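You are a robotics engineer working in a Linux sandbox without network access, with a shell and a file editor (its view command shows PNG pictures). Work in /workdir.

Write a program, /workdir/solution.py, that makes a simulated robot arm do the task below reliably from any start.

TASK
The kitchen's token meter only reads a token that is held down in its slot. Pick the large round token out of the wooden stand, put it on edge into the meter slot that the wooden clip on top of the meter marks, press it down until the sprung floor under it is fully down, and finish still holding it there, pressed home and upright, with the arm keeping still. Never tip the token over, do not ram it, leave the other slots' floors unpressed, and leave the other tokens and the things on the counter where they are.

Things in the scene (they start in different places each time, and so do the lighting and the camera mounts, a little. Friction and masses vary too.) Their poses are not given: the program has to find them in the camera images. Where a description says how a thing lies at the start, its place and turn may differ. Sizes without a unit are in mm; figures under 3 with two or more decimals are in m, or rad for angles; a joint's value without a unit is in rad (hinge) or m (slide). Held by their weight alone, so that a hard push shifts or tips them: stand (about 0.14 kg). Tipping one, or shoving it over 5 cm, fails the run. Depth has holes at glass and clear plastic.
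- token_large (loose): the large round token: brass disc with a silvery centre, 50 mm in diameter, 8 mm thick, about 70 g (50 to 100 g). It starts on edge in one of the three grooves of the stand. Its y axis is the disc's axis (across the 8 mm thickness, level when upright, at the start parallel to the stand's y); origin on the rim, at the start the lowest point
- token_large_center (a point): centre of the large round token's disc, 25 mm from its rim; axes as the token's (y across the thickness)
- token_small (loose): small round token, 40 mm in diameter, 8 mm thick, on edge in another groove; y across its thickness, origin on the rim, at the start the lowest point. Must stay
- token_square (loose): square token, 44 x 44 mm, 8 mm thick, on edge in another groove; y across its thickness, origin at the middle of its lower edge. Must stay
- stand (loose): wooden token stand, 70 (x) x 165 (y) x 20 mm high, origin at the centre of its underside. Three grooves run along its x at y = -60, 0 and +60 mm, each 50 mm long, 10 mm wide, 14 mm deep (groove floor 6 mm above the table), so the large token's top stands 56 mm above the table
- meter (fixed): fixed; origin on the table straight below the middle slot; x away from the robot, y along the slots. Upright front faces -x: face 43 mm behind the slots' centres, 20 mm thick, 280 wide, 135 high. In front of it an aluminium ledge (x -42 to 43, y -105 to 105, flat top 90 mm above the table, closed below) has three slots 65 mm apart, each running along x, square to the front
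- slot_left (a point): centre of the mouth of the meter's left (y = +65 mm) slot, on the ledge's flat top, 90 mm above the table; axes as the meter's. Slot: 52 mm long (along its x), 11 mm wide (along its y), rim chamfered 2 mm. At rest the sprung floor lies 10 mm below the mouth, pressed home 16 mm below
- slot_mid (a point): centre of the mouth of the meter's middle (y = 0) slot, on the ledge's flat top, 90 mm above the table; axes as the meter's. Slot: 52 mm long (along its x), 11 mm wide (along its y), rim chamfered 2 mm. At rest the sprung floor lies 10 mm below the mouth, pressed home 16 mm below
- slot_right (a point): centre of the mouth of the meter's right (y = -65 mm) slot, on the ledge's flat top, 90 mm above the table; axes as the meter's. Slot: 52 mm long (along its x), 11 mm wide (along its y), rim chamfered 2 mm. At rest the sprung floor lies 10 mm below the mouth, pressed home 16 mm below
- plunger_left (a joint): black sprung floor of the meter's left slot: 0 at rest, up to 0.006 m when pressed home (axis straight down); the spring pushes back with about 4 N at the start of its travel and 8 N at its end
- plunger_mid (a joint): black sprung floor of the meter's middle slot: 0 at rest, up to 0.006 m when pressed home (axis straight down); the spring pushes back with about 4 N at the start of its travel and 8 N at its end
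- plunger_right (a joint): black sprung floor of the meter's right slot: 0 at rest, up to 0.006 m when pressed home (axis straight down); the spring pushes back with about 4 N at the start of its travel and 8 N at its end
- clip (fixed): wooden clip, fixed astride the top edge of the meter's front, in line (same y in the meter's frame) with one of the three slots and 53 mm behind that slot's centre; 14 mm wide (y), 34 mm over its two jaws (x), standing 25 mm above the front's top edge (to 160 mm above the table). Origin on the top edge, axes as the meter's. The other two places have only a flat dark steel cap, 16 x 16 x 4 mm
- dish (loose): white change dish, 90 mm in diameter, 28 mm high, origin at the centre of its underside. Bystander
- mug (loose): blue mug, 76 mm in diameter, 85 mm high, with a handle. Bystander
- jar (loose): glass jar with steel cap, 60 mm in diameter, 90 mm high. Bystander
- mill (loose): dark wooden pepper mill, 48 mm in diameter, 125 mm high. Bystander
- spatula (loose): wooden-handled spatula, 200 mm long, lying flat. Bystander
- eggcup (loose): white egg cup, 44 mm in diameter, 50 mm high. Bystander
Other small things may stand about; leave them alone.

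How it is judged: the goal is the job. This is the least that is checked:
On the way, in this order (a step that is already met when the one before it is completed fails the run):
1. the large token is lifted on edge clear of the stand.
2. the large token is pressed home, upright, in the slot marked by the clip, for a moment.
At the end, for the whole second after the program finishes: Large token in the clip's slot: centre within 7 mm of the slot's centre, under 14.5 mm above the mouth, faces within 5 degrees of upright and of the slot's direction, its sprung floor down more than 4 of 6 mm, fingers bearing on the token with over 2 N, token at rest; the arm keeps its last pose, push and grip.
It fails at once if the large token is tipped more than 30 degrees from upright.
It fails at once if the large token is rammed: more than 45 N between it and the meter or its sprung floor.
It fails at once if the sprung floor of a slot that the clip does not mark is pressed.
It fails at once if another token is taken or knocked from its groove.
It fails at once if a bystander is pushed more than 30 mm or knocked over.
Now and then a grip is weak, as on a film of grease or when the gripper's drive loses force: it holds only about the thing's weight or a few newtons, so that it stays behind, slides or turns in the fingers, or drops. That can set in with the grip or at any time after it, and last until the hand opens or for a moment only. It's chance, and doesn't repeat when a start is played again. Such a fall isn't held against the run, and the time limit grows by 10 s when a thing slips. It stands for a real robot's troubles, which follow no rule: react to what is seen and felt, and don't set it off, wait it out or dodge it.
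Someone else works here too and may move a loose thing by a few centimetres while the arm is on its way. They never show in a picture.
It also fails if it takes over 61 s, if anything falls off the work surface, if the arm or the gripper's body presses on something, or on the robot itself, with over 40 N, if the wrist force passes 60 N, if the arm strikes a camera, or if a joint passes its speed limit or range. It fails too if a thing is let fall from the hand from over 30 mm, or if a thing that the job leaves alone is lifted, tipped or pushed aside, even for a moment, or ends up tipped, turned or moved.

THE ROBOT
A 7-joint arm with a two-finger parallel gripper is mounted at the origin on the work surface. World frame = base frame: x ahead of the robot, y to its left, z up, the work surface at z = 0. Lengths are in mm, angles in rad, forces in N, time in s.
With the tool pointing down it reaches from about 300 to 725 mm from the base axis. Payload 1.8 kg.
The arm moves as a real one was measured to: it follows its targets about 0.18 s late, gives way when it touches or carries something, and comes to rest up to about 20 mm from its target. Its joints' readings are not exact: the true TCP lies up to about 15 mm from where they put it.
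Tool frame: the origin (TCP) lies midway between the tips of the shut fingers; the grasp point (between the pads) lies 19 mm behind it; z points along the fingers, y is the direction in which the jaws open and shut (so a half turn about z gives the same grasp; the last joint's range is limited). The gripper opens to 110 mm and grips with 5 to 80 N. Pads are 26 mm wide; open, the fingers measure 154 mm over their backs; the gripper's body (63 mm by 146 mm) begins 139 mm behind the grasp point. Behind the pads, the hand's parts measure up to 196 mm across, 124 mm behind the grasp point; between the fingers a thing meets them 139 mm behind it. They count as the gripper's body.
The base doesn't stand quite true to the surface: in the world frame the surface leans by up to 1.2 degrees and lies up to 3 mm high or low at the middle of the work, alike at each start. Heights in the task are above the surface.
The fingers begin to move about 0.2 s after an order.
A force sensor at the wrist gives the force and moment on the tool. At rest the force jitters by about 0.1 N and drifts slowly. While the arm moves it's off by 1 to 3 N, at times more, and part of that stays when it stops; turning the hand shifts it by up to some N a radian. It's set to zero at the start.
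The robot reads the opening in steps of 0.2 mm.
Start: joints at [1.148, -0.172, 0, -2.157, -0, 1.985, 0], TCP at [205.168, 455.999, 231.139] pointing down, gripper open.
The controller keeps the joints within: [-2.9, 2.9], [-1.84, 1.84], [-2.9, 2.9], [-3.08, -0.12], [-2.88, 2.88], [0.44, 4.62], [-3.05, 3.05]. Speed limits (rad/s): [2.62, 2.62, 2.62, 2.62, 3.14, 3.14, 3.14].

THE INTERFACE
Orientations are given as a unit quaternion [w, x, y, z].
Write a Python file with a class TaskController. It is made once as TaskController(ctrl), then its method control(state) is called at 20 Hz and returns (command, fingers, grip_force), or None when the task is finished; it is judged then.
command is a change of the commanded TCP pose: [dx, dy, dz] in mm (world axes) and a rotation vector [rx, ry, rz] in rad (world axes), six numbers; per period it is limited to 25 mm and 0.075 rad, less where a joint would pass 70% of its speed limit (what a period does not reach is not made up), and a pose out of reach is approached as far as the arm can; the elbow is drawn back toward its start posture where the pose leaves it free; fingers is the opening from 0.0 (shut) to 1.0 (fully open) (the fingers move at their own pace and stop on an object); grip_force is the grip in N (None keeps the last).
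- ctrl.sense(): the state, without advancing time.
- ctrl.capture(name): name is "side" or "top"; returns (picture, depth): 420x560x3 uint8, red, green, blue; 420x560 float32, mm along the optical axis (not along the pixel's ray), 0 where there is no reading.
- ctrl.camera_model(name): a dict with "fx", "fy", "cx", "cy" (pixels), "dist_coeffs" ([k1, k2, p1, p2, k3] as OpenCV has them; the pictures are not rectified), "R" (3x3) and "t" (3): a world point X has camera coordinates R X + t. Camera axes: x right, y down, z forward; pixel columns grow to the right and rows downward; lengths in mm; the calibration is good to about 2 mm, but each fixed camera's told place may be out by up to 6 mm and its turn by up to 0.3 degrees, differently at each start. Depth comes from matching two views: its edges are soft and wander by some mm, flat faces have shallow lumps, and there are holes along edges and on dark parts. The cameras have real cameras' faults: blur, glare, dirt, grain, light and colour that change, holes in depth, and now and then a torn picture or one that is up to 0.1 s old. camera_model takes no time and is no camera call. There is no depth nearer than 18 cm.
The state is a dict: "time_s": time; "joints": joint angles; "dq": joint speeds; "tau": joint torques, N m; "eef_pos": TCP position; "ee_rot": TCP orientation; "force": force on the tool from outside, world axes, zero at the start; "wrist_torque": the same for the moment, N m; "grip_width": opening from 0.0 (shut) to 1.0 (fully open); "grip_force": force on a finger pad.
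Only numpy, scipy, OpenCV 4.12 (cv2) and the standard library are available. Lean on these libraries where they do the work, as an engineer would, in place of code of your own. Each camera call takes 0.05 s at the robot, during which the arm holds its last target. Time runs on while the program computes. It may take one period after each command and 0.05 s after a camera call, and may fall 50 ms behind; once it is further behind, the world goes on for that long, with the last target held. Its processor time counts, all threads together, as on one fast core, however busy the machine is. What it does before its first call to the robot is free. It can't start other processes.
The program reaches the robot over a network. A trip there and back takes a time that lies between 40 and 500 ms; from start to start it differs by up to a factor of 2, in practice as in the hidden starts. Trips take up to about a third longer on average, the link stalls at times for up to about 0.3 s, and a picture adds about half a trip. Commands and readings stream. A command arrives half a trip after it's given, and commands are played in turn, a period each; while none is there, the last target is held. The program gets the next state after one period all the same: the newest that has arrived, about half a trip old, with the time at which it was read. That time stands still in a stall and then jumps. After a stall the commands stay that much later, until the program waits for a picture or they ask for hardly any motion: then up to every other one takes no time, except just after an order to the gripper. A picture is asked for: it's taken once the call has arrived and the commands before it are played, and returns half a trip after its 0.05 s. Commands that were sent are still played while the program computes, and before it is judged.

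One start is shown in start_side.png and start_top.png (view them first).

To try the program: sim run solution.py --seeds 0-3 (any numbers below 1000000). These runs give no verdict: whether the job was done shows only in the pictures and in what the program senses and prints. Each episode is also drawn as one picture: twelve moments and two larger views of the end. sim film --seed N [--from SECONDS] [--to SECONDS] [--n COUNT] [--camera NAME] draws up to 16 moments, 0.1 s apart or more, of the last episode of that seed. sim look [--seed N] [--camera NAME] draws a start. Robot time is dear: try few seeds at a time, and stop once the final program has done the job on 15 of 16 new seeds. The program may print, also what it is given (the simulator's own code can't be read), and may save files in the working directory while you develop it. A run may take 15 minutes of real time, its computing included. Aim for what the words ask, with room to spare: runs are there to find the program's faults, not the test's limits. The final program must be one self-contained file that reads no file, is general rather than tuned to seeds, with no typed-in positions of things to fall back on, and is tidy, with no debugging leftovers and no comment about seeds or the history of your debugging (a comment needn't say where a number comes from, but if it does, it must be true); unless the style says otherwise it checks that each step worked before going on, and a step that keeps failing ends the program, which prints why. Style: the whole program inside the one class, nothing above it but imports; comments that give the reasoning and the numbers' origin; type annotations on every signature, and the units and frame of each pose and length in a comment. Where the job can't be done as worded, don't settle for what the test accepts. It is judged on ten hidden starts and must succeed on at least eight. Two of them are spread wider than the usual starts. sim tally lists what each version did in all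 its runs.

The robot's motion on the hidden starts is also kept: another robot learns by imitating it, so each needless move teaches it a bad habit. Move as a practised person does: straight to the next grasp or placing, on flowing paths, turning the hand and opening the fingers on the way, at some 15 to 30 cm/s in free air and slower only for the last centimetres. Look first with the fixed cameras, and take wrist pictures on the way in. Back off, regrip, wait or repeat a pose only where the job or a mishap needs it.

View /workdir/start_side.png

View /workdir/start_top.png

```bash
cd /workdir; ls -la; sim --help; sim run --help; sim look --help; sim film --help; nproc; python3 -V; python3 -c "import matplotlib"
```

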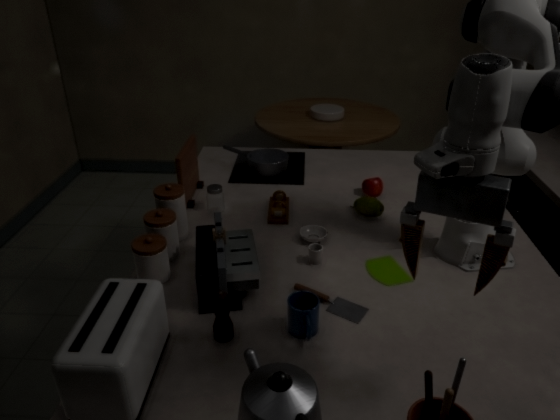

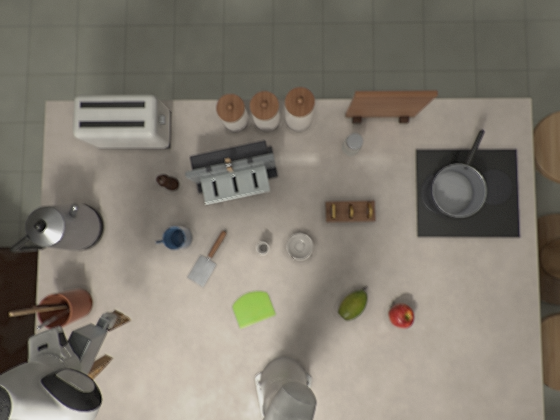

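```text
total 496
drwxr-xr-x  3 agent agent   4096 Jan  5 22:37 .
drwxr-xr-x 23 root  root    4096 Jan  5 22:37 ..
drwxr-xr-x  2 agent agent   4096 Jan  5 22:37 pics
-rw-r--r--  1 agent agent 215634 Jan  1  1970 start_side.png
-rw-r--r--  1 agent agent 274695 Jan  1  1970 start_top.png
usage: sim [-h] {run,look,film,tally} ...

positional arguments:
  {run,look,film,tally}

options:
  -h, --help            show this help message and exit
usage: sim run [-h] [--seeds SEEDS] [--film] program

positional arguments:
  program

options:
  -h, --help     show this help message and exit
  --seeds SEEDS
  --film
usage: sim look [-h] [--seed SEED] [--camera CAMERA]

options:
  -h, --help       show this help message and exit
  --seed SEED
  --camera CAMERA
usage: sim film [-h] [--seed SEED] [--from START] [--to STOP] [--n N]
                [--camera CAMERA]

options:
  -h, --help       show this help message and exit
  --seed SEED
  --from START
  --to STOP
  --n N
  --camera CAMERA
4
Python 3.13.15
Traceback (most recent call last):
  File "<string>", line 1, in <module>
    import matplotlib
ModuleNotFoundError: No module named 'matplotlib'
```

```bash
cd /workdir; mkdir -p data; cat > cap.py <<'E'
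import numpy as np, pickle, time, os
class TaskController:
    def __init__(s, ctrl): s.c=ctrl
    def control(s, st):
        d={'st':st}
        for n in('top','side'):
            d[n+'_m']=s.c.camera_model(n); d[n]=[]
            for i in range(4):
                d[n].append(s.c.capture(n)); print(n,s.c.sense()['time_s'])
        k=len(os.listdir('/workdir/data')) if os.path.exists('/workdir/data') else 0
        print(os.getcwd(),k,st,d['top_m'],d['side_m'])
        pickle.dump(d,open('cap_%d.pkl'%int(time.time()*1000),'wb'))
        return None
E
time sim run cap.py --seeds 0-3; ls . pics; sim tally
```

```text
seed 0: ran (3.48 s)
  peaks (forces smoothed over 0.04 s; joint_speed as a share of its limit): {'wrist_N': 0.04, 'joint_speed': 0.0}
  printed:
    top 0.1917
    top 0.45
    top 0.7083
    top 0.9833
    side 1.25
    side 1.5583
    side 1.825
    side 2.075
    /workdir 0 {'time_s': 0.0, 'joints': array([ 1.14799181e+00, -1.69405194e-01, -1.94547294e-05, -2.15745689e+00,
           -1.15149944e-07,  1.98525755e+00,  1.49481594e-05]), 'dq': array([-7.90359858e-04, -3.58637261e-04, -1.20318427e-03, -3.54777544e-04,
            1.83564480e-04,  1.21525644e-03,  3.46450788e-05]), 'tau': array([ 2.78289918e-01, -2.75155869e+01,  1.79704513e-01,  2.54043098e+01,
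            7.80546962e-01,  2.69975519e+00,  1.77308717e-02]), 'eef_pos': array([204.98652195, 455.56315817, 229.64598011]), 'ee_rot': array([ 7.57263224e-04,  8.39746372e-01,  5.42977053e-01, -1.17403768e-03]), 'force': array([0., 0., 0.]), 'wrist_torque': array([-0.00312758, -0.00202303, -0.00470438]), 'grip_force': 0.0, 'grip_width': 1.0} {'fx': 361.74833333333333, 'fy': 361.74833333333333, 'cx': 279.5, 'cy': 209.5, 'dist_coeffs': array([-0.,  0.,  0.,  0.,  0.]), 'R': array([[-0.00740048, -0.99994675,  0.0071917 ],
           [-0.99681573,  0.00680591, -0.0794486 ],
           [ 0.07939542, -0.00775676, -0.99681302]]), 't': array([  -5.63442785,  550.47948177, 1201.87688698])} {'fx': 469.06125000000003, 'fy': 469.06125000000003, 'cx': 279.5, 'cy': 209.5, 'dist_coeffs': array([0., 0., 0., 0., 0.]), 'R': array([[-0.99793714, -0.06366969,  0.0082237 ],
           [-0.03679921,  0.46234948, -0.88593384],
           [ 0.0526049 , -0.88440891, -0.46373872]]), 't': array([ 542.71585603,  113.17664343, 1392.94353266])}
seed 1: ran (3.29 s)
  peaks (forces smoothed over 0.04 s; joint_speed as a share of its limit): {'wrist_N': 0.04, 'joint_speed': 0.0}
  printed:
    top 0.1833
    top 0.3917
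    top 0.7
    top 0.925
    side 1.1667
    side 1.4083
    side 1.6667
    side 1.925
    /workdir 0 {'time_s': 0.0, 'joints': array([ 1.14800144e+00, -1.69396374e-01, -3.28752198e-05, -2.15746647e+00,
            2.60330260e-06,  1.98528301e+00, -4.07291580e-06]), 'dq': array([-6.68780855e-04, -4.98701247e-05,  3.83049949e-04,  3.64477874e-04,
            2.87928715e-04,  5.84166494e-04,  2.72840506e-04]), 'tau': array([ 2.82371593e-01, -2.74852153e+01,  1.94305220e-01,  2.54404638e+01,
            8.07601546e-01,  2.71141999e+00,  1.72553350e-02]), 'eef_pos': array([204.9888298 , 455.56634528, 229.63927296]), 'ee_rot': array([ 7.53340342e-04,  8.39742488e-01,  5.42983068e-01, -1.17237304e-03]), 'force': array([0., 0., 0.]), 'wrist_torque': array([ 0.00464233, -0.01062143,  0.00314246]), 'grip_force': 0.0, 'grip_width': 1.0} {'fx': 361.74833333333333, 'fy': 361.74833333333333, 'cx': 279.5, 'cy': 209.5, 'dist_coeffs': array([-0.,  0.,  0.,  0.,  0.]), 'R': array([[-0.02014301, -0.99979371,  0.00260652],
           [-0.99580371,  0.01982971, -0.08934069],
           [ 0.08927057, -0.00439517, -0.99599771]]), 't': array([  16.10206599,  546.31492451, 1218.76322387])} {'fx': 469.06125000000003, 'fy': 469.06125000000003, 'cx': 279.5, 'cy': 209.5, 'dist_coeffs': array([0., 0., 0., 0., 0.]), 'R': array([[-0.99875238, -0.04033906, -0.0294354 ],
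           [ 0.00700294,  0.47048659, -0.88237935],
           [ 0.04944331, -0.88148461, -0.46961711]]), 't': array([ 543.13569207,   85.84505789, 1414.70556793])}
seed 2: ran (3.82 s)
  peaks (forces smoothed over 0.04 s; joint_speed as a share of its limit): {'wrist_N': 0.04, 'joint_speed': 0.0}
  printed:
    top 0.2667
    top 0.5667
    top 0.8667
    top 1.2
    side 1.5
    side 1.8083
    side 2.1333
    side 2.4083
    /workdir 0 {'time_s': 0.0, 'joints': array([ 1.14801439e+00, -1.69396045e-01, -2.66859287e-05, -2.15745779e+00,
           -7.86657283e-06,  1.98529073e+00,  2.34041078e-06]), 'dq': array([ 5.59333400e-04,  2.81853862e-04, -1.63709401e-05, -9.60904214e-04,
            1.85293383e-04,  1.59940855e-04,  1.58374267e-05]), 'tau': array([ 2.77742004e-01, -2.75130930e+01,  1.48912550e-01,  2.54039785e+01,
            7.88867570e-01,  2.70181646e+00, -1.51207519e-02]), 'eef_pos': array([204.98557097, 455.57480664, 229.64387383]), 'ee_rot': array([ 7.53451013e-04,  8.39737917e-01,  5.42990157e-01, -1.16273154e-03]), 'force': array([0., 0., 0.]), 'wrist_torque': array([ 0.00116915,  0.00609955, -0.00332204]), 'grip_force': 0.0, 'grip_width': 1.0} {'fx': 361.74833333333333, 'fy': 361.74833333333333, 'cx': 279.5, 'cy': 209.5, 'dist_coeffs': array([-0.,  0.,  0.,  0.,  0.]), 'R': array([[ 0.01431149, -0.99941618,  0.03102384],
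           [-0.99629623, -0.01688406, -0.08431341],
           [ 0.084788  , -0.02970228, -0.99595621]]), 't': array([ -18.14528854,  552.64265283, 1225.785902  ])} {'fx': 469.06125000000003, 'fy': 469.06125000000003, 'cx': 279.5, 'cy': 209.5, 'dist_coeffs': array([0., 0., 0., 0., 0.]), 'R': array([[-0.99747759, -0.07070426, -0.00627483],
           [-0.02822009,  0.47612416, -0.87892514],
           [ 0.06513135, -0.87653105, -0.47691846]]), 't': array([ 558.81712388,  109.96406966, 1420.8857334 ])}
seed 3: ran (2.99 s)
  peaks (forces smoothed over 0.04 s; joint_speed as a share of its limit): {'wrist_N': 0.04, 'joint_speed': 0.0}
  printed:
    top 0.1583
    top 0.3583
    top 0.5917
    top 0.7833
    side 1.0083
    side 1.2167
    side 1.4333
    side 1.6333
    /workdir 0 {'time_s': 0.0, 'joints': array([ 1.14800506e+00, -1.69397777e-01, -3.62975830e-05, -2.15745888e+00,
            1.55551889e-05,  1.98527794e+00,  5.37489830e-06]), 'dq': array([ 1.25346953e-04,  4.45943237e-04, -6.78696116e-04, -7.67324945e-04,
           -2.17510096e-04, -5.52800418e-04, -9.25853061e-05]), 'tau': array([ 3.08577034e-01, -2.75001233e+01,  1.64769197e-01,  2.53762417e+01,
            7.88077965e-01,  2.71944487e+00,  2.35940055e-02]), 'eef_pos': array([204.98598559, 455.56941346, 229.64310998]), 'ee_rot': array([ 7.47065062e-04,  8.39746408e-01,  5.42977010e-01, -1.17409702e-03]), 'force': array([0., 0., 0.]), 'wrist_torque': array([-0.00308967, -0.0042952 , -0.00656811]), 'grip_force': 0.0, 'grip_width': 1.0} {'fx': 361.74833333333333, 'fy': 361.74833333333333, 'cx': 279.5, 'cy': 209.5, 'dist_coeffs': array([-0.,  0.,  0.,  0.,  0.]), 'R': array([[ 0.02347866, -0.9997175 , -0.00369744],
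           [-0.99823649, -0.02324186, -0.05462353],
           [ 0.05452217,  0.00497341, -0.99850017]]), 't': array([   4.70234369,  528.70676442, 1242.07901608])} {'fx': 469.06125000000003, 'fy': 469.06125000000003, 'cx': 279.5, 'cy': 209.5, 'dist_coeffs': array([0., 0., 0., 0., 0.]), 'R': array([[-0.99816812, -0.06048206, -0.00152596],
           [-0.02540269,  0.4418587 , -0.89672493],
           [ 0.05491003, -0.89504347, -0.44258567]]), 't': array([ 527.20877294,  129.94573277, 1411.71593264])}
4 run
.:
cap.py
cap_1799188676762.pkl
cap_1799188676794.pkl
cap_1799188676868.pkl
cap_1799188677249.pkl
data
pics
start_side.png
start_top.png

pics:
version 1, cap.py: 4 runs, on seeds 0-3; peak wrist force 0 N, highest fall 0 mm, largest shift of a thing to be left alone 1 mm
The program as it stands hasn't run.

real	0m5.794s
user	0m0.012s
sys	0m0.008s
```

```bash
cd /workdir; mv cap_*.pkl data/; cat > v.py <<'E'
import pickle,glob,numpy as np,cv2
fs=sorted(glob.glob('data/cap_*.pkl'))
for n in ('top','side'):
    rows=[]
    for f in fs:
        d=pickle.load(open(f,'rb')); im,dp=d[n][0]; m=d[n+'_m']
        v,u=np.mgrid[:420,:560]
        P=(np.dstack([(u-m['cx'])/m['fx']*dp,(v-m['cy'])/m['fy']*dp,dp])-m['t'])@m['R']
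        h=cv2.applyColorMap(np.clip((P[...,2]+20)*1.3,0,255).astype('u1'),cv2.COLORMAP_TURBO); h[dp==0]=0
        rows.append(np.vstack([im[...,::-1],h])); print(f,m['t'],-m['R'].T@m['t'])
    cv2.imwrite(f'pics/{n}.png',np.hstack(rows))
E
python3 v.py; sim look --seed 0; ls pics
```

View /workdir/pics/top.png

View /workdir/pics/side.png

```text
data/cap_1799188676762.pkl [  16.10206599  546.31492451 1218.76322387] [ 435.54707968   10.62215329 1262.65156729]
data/cap_1799188676794.pkl [   4.70234369  528.70676442 1242.07901608] [ 459.94313769   10.811777   1269.11333321]
data/cap_1799188676868.pkl [  -5.63442785  550.47948177 1201.87688698] [ 4.53261386e+02 -5.79761407e-02  1.24182188e+03]
data/cap_1799188677249.pkl [ -18.14528854  552.64265283 1225.785902  ] [ 446.9235449    27.6047992  1267.98720453]
data/cap_1799188676762.pkl [ 543.13569207   85.84505789 1414.70556793] [ 471.90916607 1228.56182553  756.10526894]
data/cap_1799188676794.pkl [ 527.20877294  129.94573277 1411.71593264] [ 452.02660193 1238.01614397  742.13532231]
data/cap_1799188676868.pkl [ 542.71585603  113.17664343 1392.94353266] [ 472.48546119 1214.1590614   741.76573173]
data/cap_1799188677249.pkl [ 558.81712388  109.96406966 1420.8857334 ] [ 467.96654163 1232.60467211  777.80330429]
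picture: /workdir/pics/look_1.png
look_1.png
side.png
top.png
```

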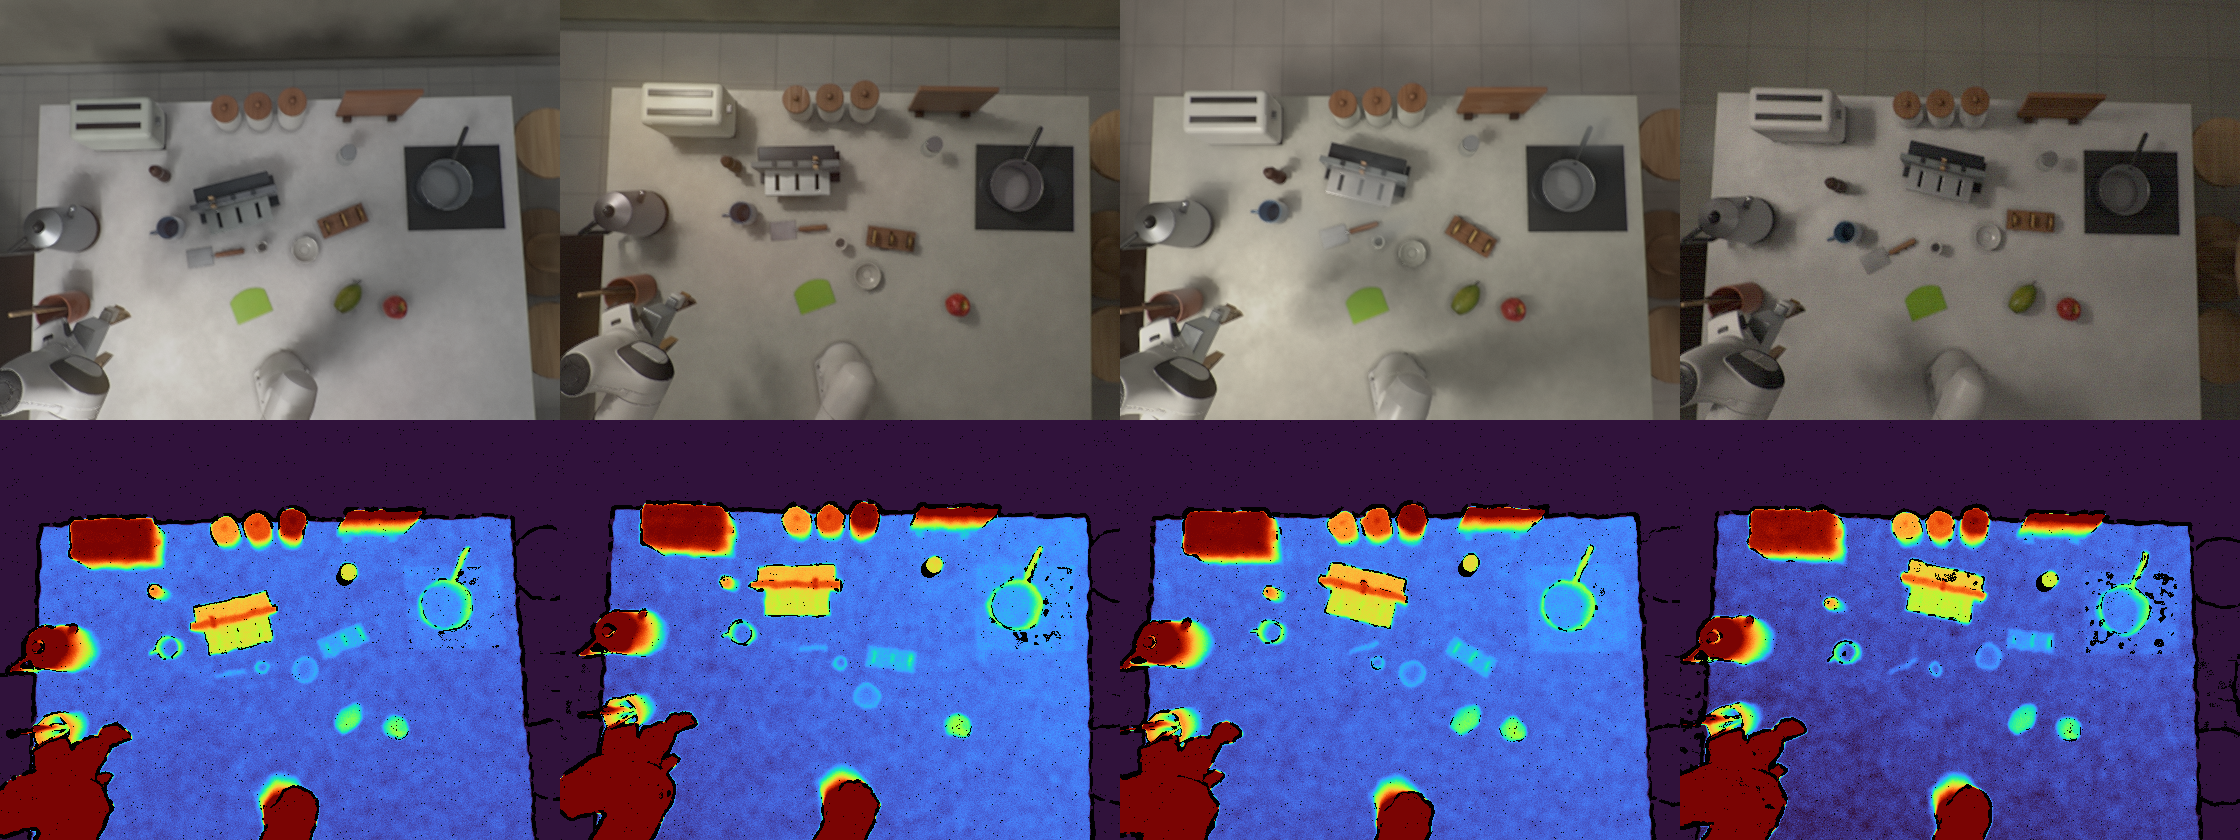

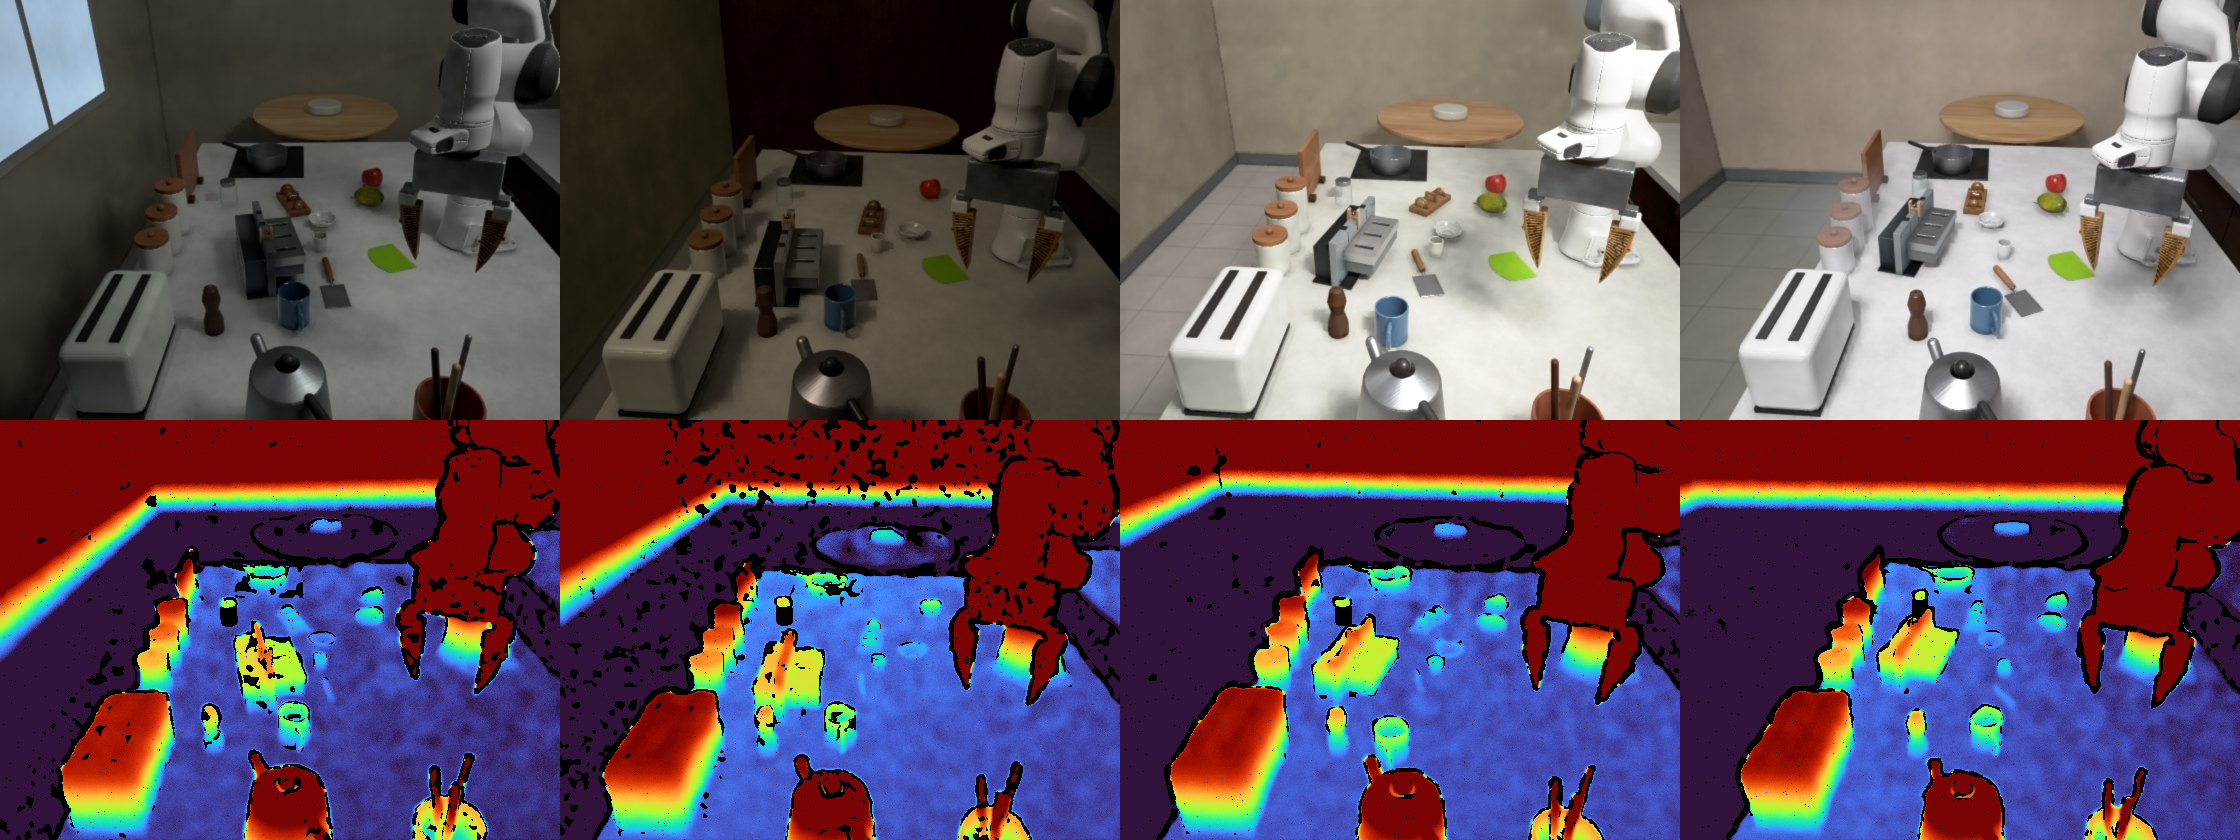

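```bash
cd /workdir; cat > v.py <<'E'
import pickle,glob,numpy as np,cv2
fs=sorted(glob.glob('data/cap_*.pkl'))
C={'stand':{'top':[(343,219),(331,239),(352,236),(350,220)],'side':[(293,200),(312,217),(310,201),(295,198)]},
'meter':{'top':[(235,203),(237,170),(246,174),(263,172)],'side':[(270,245),(230,255),(240,240),(238,235)]}}
for k,r in(('stand',32),('meter',56)):
  cols=[]
  for i,f in enumerate(fs):
    d=pickle.load(open(f,'rb')); rows=[]
    for n in ('top','side'):
        im=np.mean([a for a,b in d[n]],0); dp=d[n][0][1]; m=d[n+'_m']
        v,u=np.mgrid[:420,:560]
        P=(np.dstack([(u-m['cx'])/m['fx']*dp,(v-m['cy'])/m['fy']*dp,dp])-m['t'])@m['R']
        h=cv2.applyColorMap(np.clip((P[...,2]+10)*(3.5 if k=='stand' else 1.4),0,255).astype('u1'),cv2.COLORMAP_TURBO); h[dp==0]=0
        x,y=C[k][n][i]; s=np.s_[y-r:y+r,x-r:x+r]
        a=im[s][...,::-1]; a=np.clip(a*230/np.percentile(a,90),0,255).astype('u1')
        rows.append(cv2.resize(a,(448,448),interpolation=cv2.INTER_CUBIC))
        if n=='top':rows.append(cv2.resize(h[s],(448,448),interpolation=0))
    cols.append(np.vstack(rows))
  cv2.imwrite(f'pics/{k}.png',np.hstack(cols))
E
python3 v.py
```

View /workdir/pics/stand.png

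View /workdir/pics/meter.png

View /workdir/pics/look_1.png

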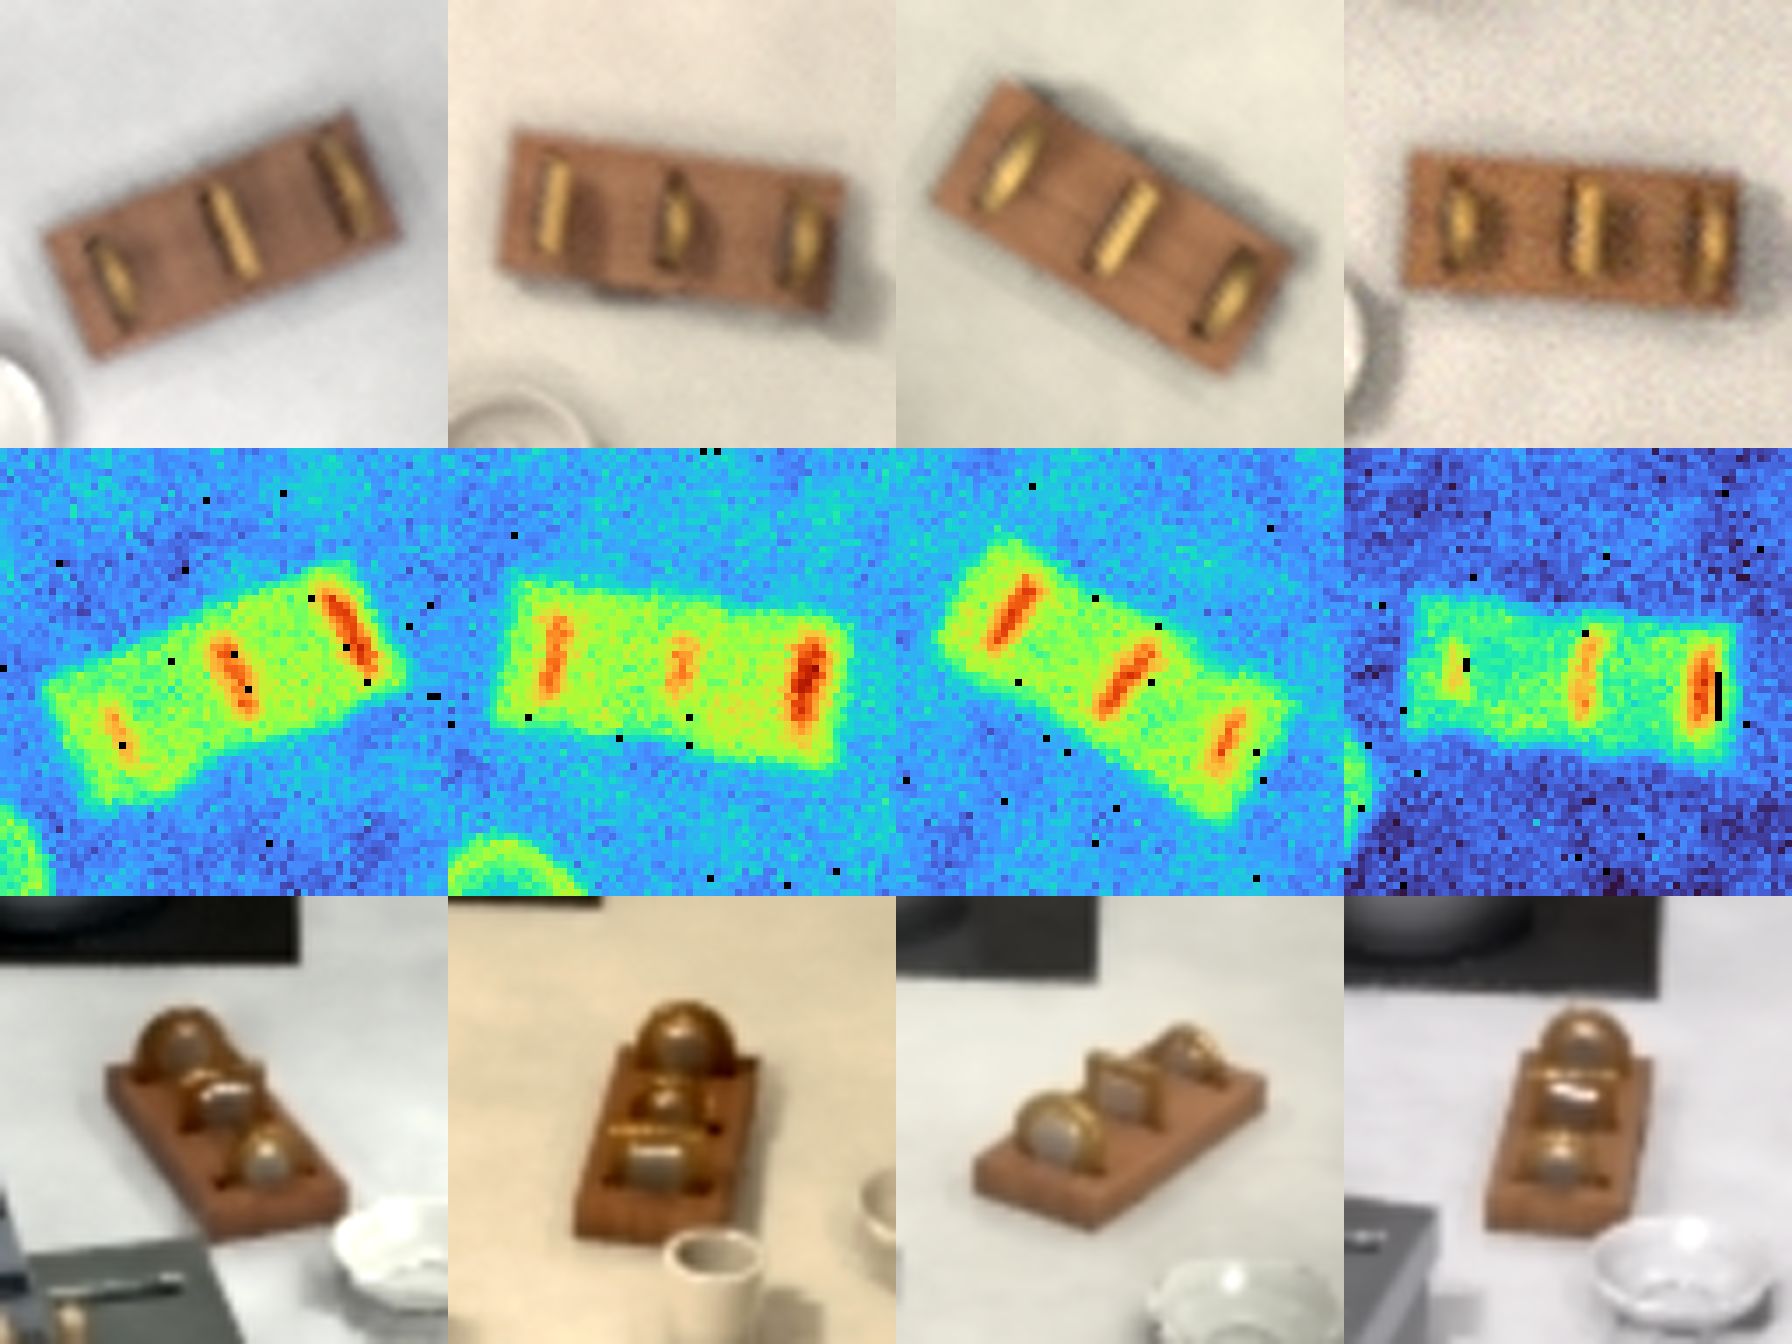

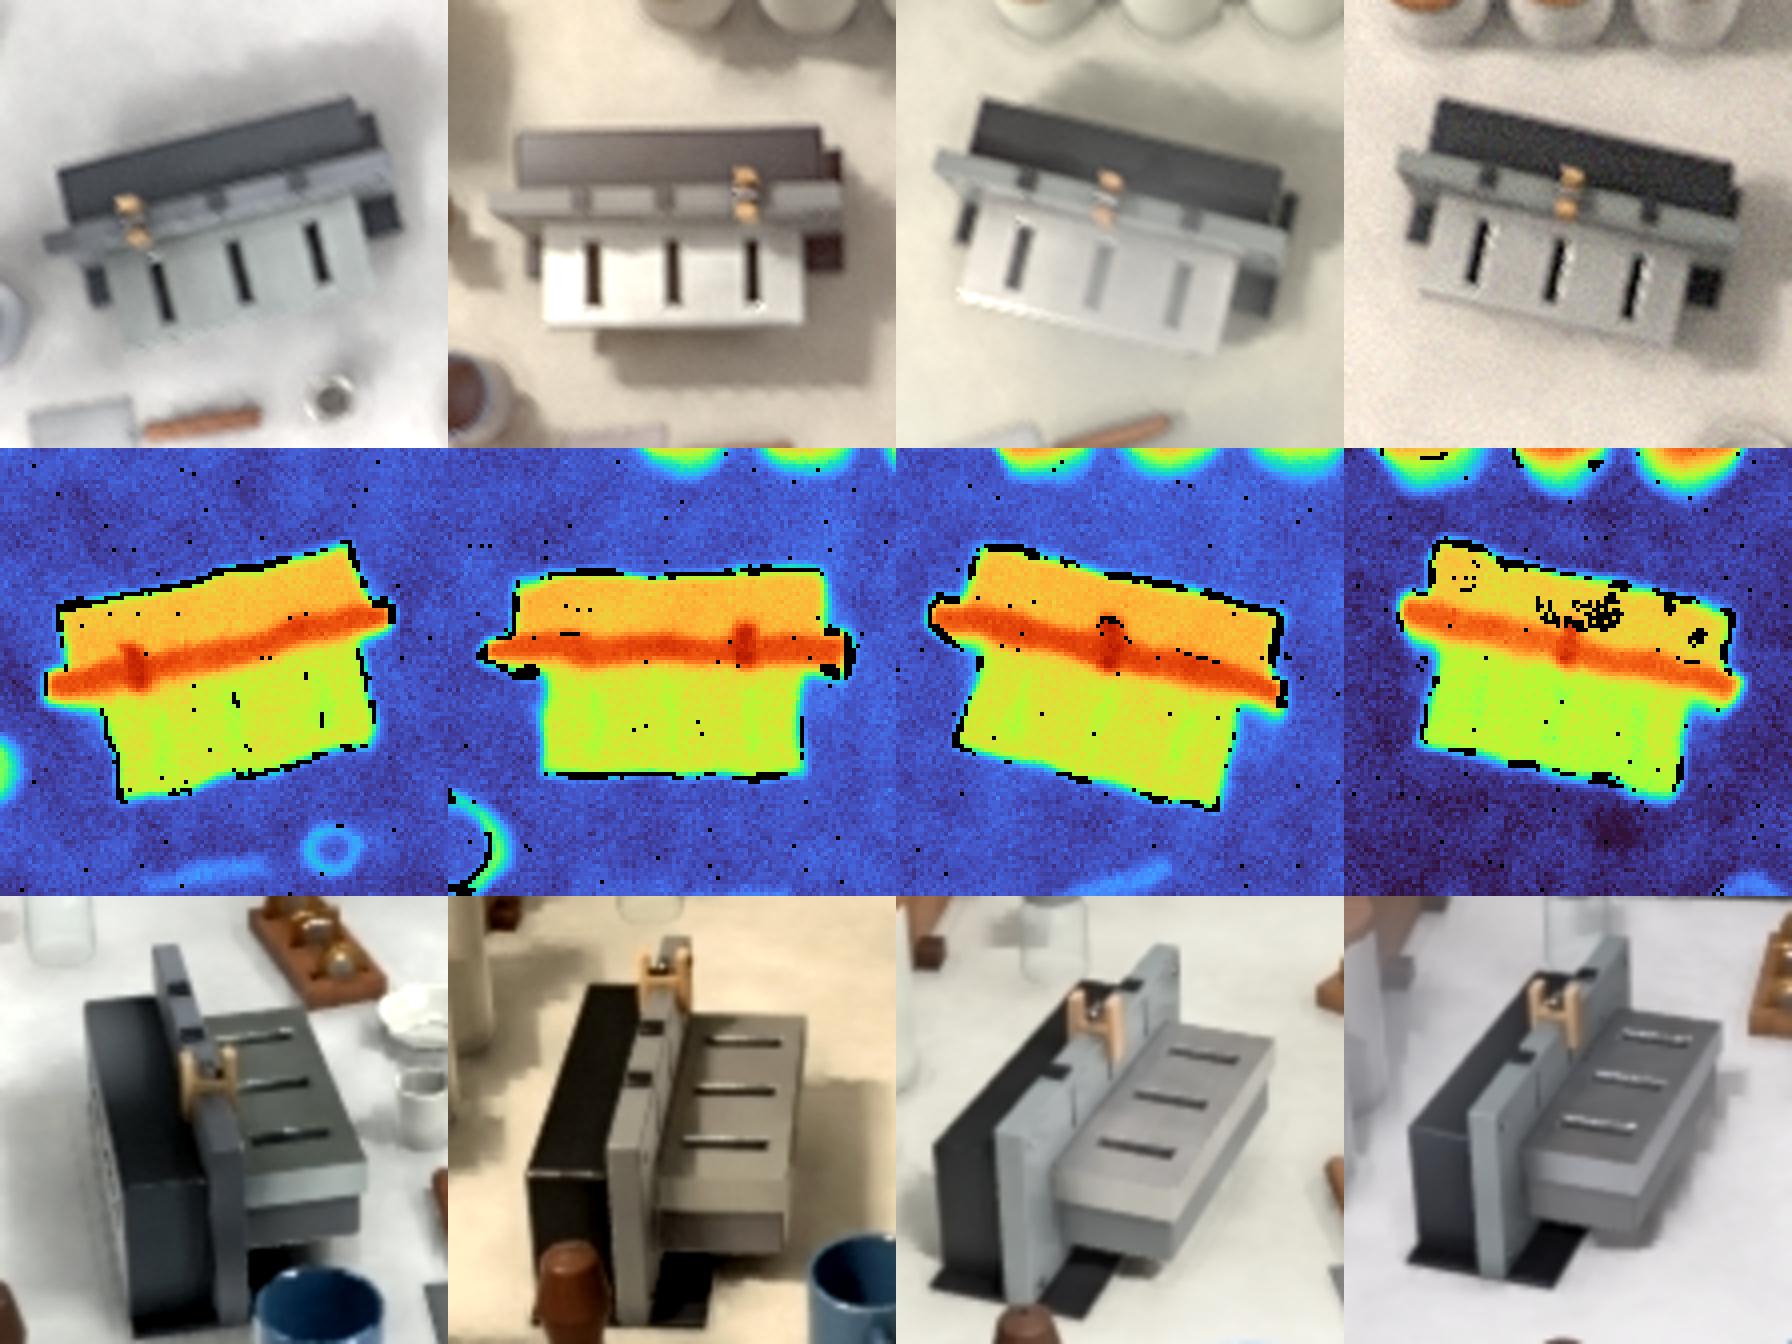

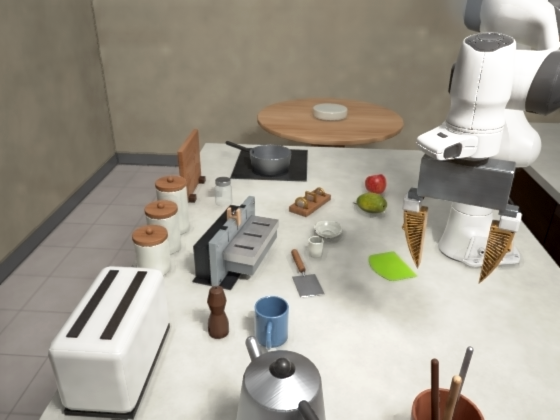

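```bash
cd /workdir; cat > exp1.py <<'E'
import numpy as np, pickle, time, os
from scipy.spatial.transform import Rotation as Ro
class TaskController:
    def __init__(s, ctrl): s.c=ctrl; s.g=s.run(); s.log=[]; s.d={'shots':[]}
    def control(s, st):
        s.st=st
        return next(s.g,None)
    def shot(s):
        s.d['shots'].append({'st':s.st,'top':s.c.capture('top'),'side':s.c.capture('side')})
    def move(s,p,yaw,T,op,hold=20):
        R1=Ro.from_euler('z',yaw)*Ro.from_euler('x',np.pi); p0=s.p.copy(); R0=s.R; rv=(R1*R0.inv()).as_rotvec(); n=int(T*20)
        for i in range(1,n+hold+1):
            a=min(i/n,1); a=a**3*(10-15*a+6*a*a)
            q=p0+a*(np.array(p)-p0); R=Ro.from_rotvec(a*rv)*R0
            c=np.r_[q-s.p,(R*s.R.inv()).as_rotvec()]; s.p=q; s.R=R
            s.log.append((s.st,q,R.as_quat()))
            yield c,op,40
    def run(s):
        s.p=s.st['eef_pos'].copy(); s.R=Ro.from_quat(s.st['ee_rot'],scalar_first=True)
        for n in('top','side'): s.d[n+'_m']=s.c.camera_model(n)
        s.shot()
        yield from s.move([500,-220,110],0,3,.36); s.shot()
        yield from s.move([500,-215,110],0,.5,.36)
        yield from s.move([505,-215,110],0,.5,.36)
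        yield from s.move([505,-215,215],0,1,.07,0)
        yield from s.move([600,150,205],0,2,.07); s.shot()
        s.d['log']=s.log
        pickle.dump(s.d,open('data/e1_%d.pkl'%int(abs(s.d['top_m']['t'][2])*100),'wb'))
E
sim run exp1.py --seeds 4-6; cat > v.py <<'E'
import pickle,glob,numpy as np,cv2
from scipy.spatial.transform import Rotation as Ro
np.set_printoptions(precision=2,suppress=True,linewidth=200)
fs=sorted(glob.glob('data/e1_*.pkl'))
for j,f in enumerate(fs):
    d=pickle.load(open(f,'rb')); print(f)
    for i,(st,p,q) in enumerate(d['log']):
        if (j==0 and i%4==3) or i in(79,109,139,219): print(i,'%.2f'%st['time_s'],p,st['eef_pos']-p,np.degrees((Ro.from_quat(st['ee_rot'],scalar_first=True)*Ro.from_quat(q).inv()).as_rotvec()),st['force'],round(st['grip_width']*110,1))
cv2.imwrite('pics/a.png',np.vstack([np.hstack([s[n][0][...,::-1] for s in d['shots']]) for n in('top','side')]))
E
python3 v.py
```

View /workdir/pics/a.png

```text
seed 4: ran (13.69 s)
  peaks (forces smoothed over 0.04 s; joint_speed as a share of its limit): {'wrist_N': 1.36, 'joint_speed': 0.29}
seed 5: ran (14.65 s)
  peaks (forces smoothed over 0.04 s; joint_speed as a share of its limit): {'wrist_N': 3.79, 'joint_speed': 0.29}
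seed 6: ran (14.33 s)
  peaks (forces smoothed over 0.04 s; joint_speed as a share of its limit): {'wrist_N': 1.59, 'joint_speed': 0.29}
seed 4 drawn, picture: /workdir/pics/film_7_4.png
seed 5 drawn, picture: /workdir/pics/film_7_5.png
seed 6 drawn, picture: /workdir/pics/film_7_6.png
3 run
data/e1_121731.pkl
3 0.88 [205.77 453.75 229.32] [-0.77  1.81  0.32] [ 0.   -0.    0.17] [ 0.02  0.01 -0.08] 110.0
7 1.09 [210.65 442.58 227.34] [-5.67 12.99  2.3 ] [-0.    0.    1.26] [-0.07  0.02  0.11] 110.0
11 1.27 [222.07 416.43 222.71] [-16.95  38.82   6.68] [-0.03  0.03  3.78] [-0.21  0.19  0.09] 61.2
15 1.49 [240.94 373.23 215.06] [-31.74  75.07   9.86] [-0.47  0.39  7.2 ] [-0.37  0.71  0.29] 39.8
19 1.65 [266.9  313.78 204.53] [-49.04 118.21  15.15] [-0.86  0.9  11.2 ] [ 0.07  1.92 -0.28] 39.6
23 1.83 [298.63 241.11 191.66] [-63.95 157.78  22.52] [-0.87  1.34 14.74] [0.12 0.92 0.19] 39.6
27 2.08 [334.11 159.88 177.27] [-67.2  171.9   27.71] [-0.98  1.37 15.95] [0.59 0.72 1.61] 39.6
31 2.27 [370.88  75.68 162.36] [-72.74 186.19  31.76] [-1.09  1.31 16.96] [-0.7   0.06  0.26] 39.6
35 2.45 [406.35  -5.55 147.98] [-76.48 191.05  33.57] [-0.85  1.24 17.62] [-0.2  -1.49  0.99] 39.6
39 2.68 [438.08 -78.22 135.11] [-84.55 195.82  34.17] [-0.07  1.13 18.15] [0.49 1.85 0.97] 39.6
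43 2.88 [ 464.05 -137.67  124.58] [-82.93 188.19  34.68] [ 0.66 -0.03 16.97] [ 0.47 -0.18 -0.11] 39.6
47 3.08 [ 482.91 -180.87  116.93] [-74.83 154.92  28.7 ] [ 1.29 -0.88 13.98] [ 0.14 -0.51 -0.64] 39.6
51 3.26 [ 494.33 -207.02  112.3 ] [-61.45 116.89  22.88] [ 0.95 -1.03 10.48] [-0.68 -0.9   2.07] 39.6
55 3.47 [ 499.21 -218.19  110.32] [-41.11  73.16  14.53] [ 0.84 -0.77  5.96] [-1.42 -0.98 -0.47] 39.6
59 3.67 [ 500. -220.  110.] [-24.22  35.75   6.32] [ 0.37 -0.3   2.39] [ 0.47 -0.15 -1.14] 39.6
63 3.88 [ 500. -220.  110.] [-12.86   9.53   0.29] [-0.26 -0.    0.13] [ 1.03 -0.85 -0.69] 39.6
67 4.09 [ 500. -220.  110.] [-7.93  1.7  -1.97] [-0.59  0.11 -0.51] [ 0.51 -0.5  -0.23] 39.6
71 4.28 [ 500. -220.  110.] [-6.4   2.06 -2.05] [-0.52  0.04 -0.45] [ 0.48 -0.05  0.19] 39.6
75 4.47 [ 500. -220.  110.] [-5.85  2.67 -2.32] [-0.38  0.   -0.42] [0.26 0.28 0.07] 39.6
79 4.68 [ 500. -220.  110.] [-5.53  3.11 -2.67] [-0.24 -0.03 -0.43] [ 0.26 -0.08  0.01] 39.6
83 5.66 [ 500.   -218.41  110.  ] [-4.51  2.9  -3.25] [ 0.08 -0.12 -0.39] [ 0.47 -0.2  -0.14] 39.6
87 5.86 [ 500.   -215.29  110.  ] [-4.48 -0.19 -3.25] [ 0.09 -0.13 -0.39] [ 0.34 -0.33  0.26] 39.6
91 6.06 [ 500. -215.  110.] [-4.13  0.57 -3.52] [ 0.18 -0.13 -0.31] [ 0.44 -0.27 -0.12] 39.6
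95 6.26 [ 500. -215.  110.] [-3.07  3.4  -3.88] [ 0.29 -0.14 -0.03] [ 0.39 -0.04 -0.19] 39.6
99 6.46 [ 500. -215.  110.] [-2.58  4.9  -4.18] [ 0.4  -0.15  0.09] [ 0.56  0.08 -0.16] 39.6
103 6.66 [ 500. -215.  110.] [-2.68  4.94 -4.43] [ 0.49 -0.16  0.05] [ 0.56 -0.19 -0.06] 39.6
107 6.83 [ 500. -215.  110.] [-2.67  5.15 -4.62] [ 0.57 -0.17  0.04] [ 0.46 -0.35 -0.11] 39.6
109 6.92 [ 500. -215.  110.] [-2.63  5.32 -4.7 ] [ 0.61 -0.18  0.05] [ 0.37 -0.19 -0.23] 39.6
111 7.06 [ 500.29 -215.    110.  ] [-2.86  5.6  -4.82] [ 0.66 -0.18  0.06] [ 0.26 -0.16 -0.09] 39.6
115 7.25 [ 503.41 -215.    110.  ] [-5.92  5.93 -4.98] [ 0.73 -0.2   0.06] [ 0.32 -0.43  0.21] 39.6
119 7.45 [ 505. -215.  110.] [-7.43  6.23 -5.11] [ 0.8  -0.21  0.06] [ 0.1  -0.4  -0.22] 39.6
123 7.66 [ 505. -215.  110.] [-5.9   6.73 -4.21] [ 0.82 -0.35  0.15] [ 0.18 -0.14 -0.1 ] 39.6
127 7.84 [ 505. -215.  110.] [-3.72  7.14 -2.78] [ 0.79 -0.55  0.26] [ 0.24 -0.32 -0.15] 39.6
131 8.03 [ 505. -215.  110.] [-3.31  7.14 -2.53] [ 0.79 -0.58  0.31] [ 0.17 -0.05 -0.18] 39.6
135 8.25 [ 505. -215.  110.] [-3.44  6.95 -2.62] [ 0.79 -0.57  0.34] [ 0.14 -0.    0.04] 39.6
139 8.43 [ 505. -215.  110.] [-3.47  6.94 -2.67] [ 0.8  -0.57  0.37] [ 0.34 -0.12  0.15] 39.6
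143 8.65 [ 505.   -215.    116.08] [-3.49  7.   -8.83] [ 0.8  -0.56  0.42] [0.35 0.06 0.01] 39.6
147 8.83 [ 505.   -215.    143.33] [ -3.53   6.97 -36.12] [ 0.81 -0.56  0.45] [ 0.38 -0.14  0.08] 39.6
151 9.05 [ 505.   -215.    181.67] [ -2.78   6.56 -73.8 ] [ 0.76 -0.63  0.5 ] [-0.01 -0.05 -0.24] 22.6
155 9.26 [ 505.   -215.    208.92] [  1.     4.87 -91.15] [ 0.69 -0.64  0.67] [ 0.17 -0.28 -1.23] 8.0
159 9.46 [ 505. -215.  215.] [  3.23   4.41 -64.89] [ 0.85 -0.52  0.9 ] [ 0.3   0.61 -0.86] 7.7
163 9.65 [ 505.81 -211.88  214.91] [  3.2    1.27 -26.71] [ 0.83 -0.96  0.96] [ 1.01 -0.68  1.76] 7.7
167 9.85 [ 510.5  -193.86  214.42] [ -2.16 -16.5   -6.33] [ 0.79 -1.19  0.97] [ 0.26 -0.25  1.28] 7.7
171 10.06 [ 520.49 -155.48  213.37] [-12.13 -54.61  -3.01] [ 0.79 -1.15  0.96] [ 0.43 -0.62 -0.01] 7.7
175 10.26 [535.16 -99.13 211.83] [ -24.84 -105.1    -1.55] [ 0.81 -1.08  0.89] [-0.01 -1.54 -0.34] 7.7
179 10.44 [552.5 -32.5 210. ] [ -35.54 -153.15    0.2 ] [ 0.84 -0.97  0.75] [-0.71 -0.42  0.36] 7.7
183 10.66 [569.84  34.13 208.17] [ -38.39 -172.58    2.  ] [ 0.87 -0.86  0.73] [ 0.18 -0.5  -0.59] 7.7
187 10.83 [584.51  90.48 206.63] [ -41.58 -173.04    3.46] [ 0.9  -0.75  0.82] [ 0.66 -0.12 -0.68] 7.7
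191 11.06 [594.5  128.86 205.58] [ -42.19 -132.04    2.3 ] [ 0.93 -0.47  0.91] [1.22 0.89 0.36] 7.7
195 11.26 [599.19 146.88 205.09] [-33.08 -86.54   1.15] [ 0.82 -0.67  0.99] [-0.47  1.63 -0.3 ] 7.7
199 11.45 [600. 150. 205.] [-19.65 -41.07  -1.35] [ 0.88 -0.94  1.04] [-0.37  1.19  0.29] 7.7
203 11.65 [600. 150. 205.] [-9.96 -9.15 -3.85] [ 0.96 -0.79  1.06] [1.23 0.81 0.38] 7.7
207 11.84 [600. 150. 205.] [-4.95  3.56 -4.69] [ 1.06 -0.65  1.06] [0.79 0.16 0.24] 7.7
211 12.04 [600. 150. 205.] [-3.14  4.33 -4.26] [ 1.05 -0.61  0.99] [ 0.4   0.04 -0.11] 7.7
215 12.24 [600. 150. 205.] [-2.46  2.54 -3.81] [ 0.91 -0.64  0.84] [ 0.41 -0.24  0.26] 7.7
219 12.45 [600. 150. 205.] [-2.33  2.19 -3.94] [ 0.78 -0.66  0.84] [ 0.39 -0.27 -0.16] 7.7
data/e1_122005.pkl
79 4.30 [ 500. -220.  110.] [-5.37  3.27 -2.82] [-0.17 -0.05 -0.43] [-0.06  0.36 -0.17] 39.6
109 6.38 [ 500. -215.  110.] [-2.57  5.58 -4.82] [ 0.66 -0.19  0.05] [0.2  0.1  0.09] 39.6
139 7.88 [ 505. -215.  110.] [-3.49  6.95 -2.74] [ 0.8  -0.56  0.4 ] [ 0.12  0.34 -0.17] 39.6
219 11.88 [600. 150. 205.] [-2.23  1.89 -4.04] [ 0.67 -0.68  0.83] [-0.23  0.38  0.14] 7.7
data/e1_122413.pkl
79 4.44 [ 500. -220.  110.] [-5.65  2.95 -2.56] [-0.29 -0.02 -0.43] [-0.12 -0.12  0.05] 39.6
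109 6.75 [ 500. -215.  110.] [-2.62  5.46 -4.78] [ 0.63 -0.18  0.05] [ 0.27 -0.05 -0.03] 39.6
139 8.25 [ 505. -215.  110.] [-3.49  6.95 -2.71] [ 0.8  -0.57  0.39] [ 0.25 -0.14  0.07] 39.6
219 12.22 [600. 150. 205.] [-2.34  2.15 -4.01] [ 0.74 -0.66  0.84] [ 0.05 -0.19  0.2 ] 7.7
```

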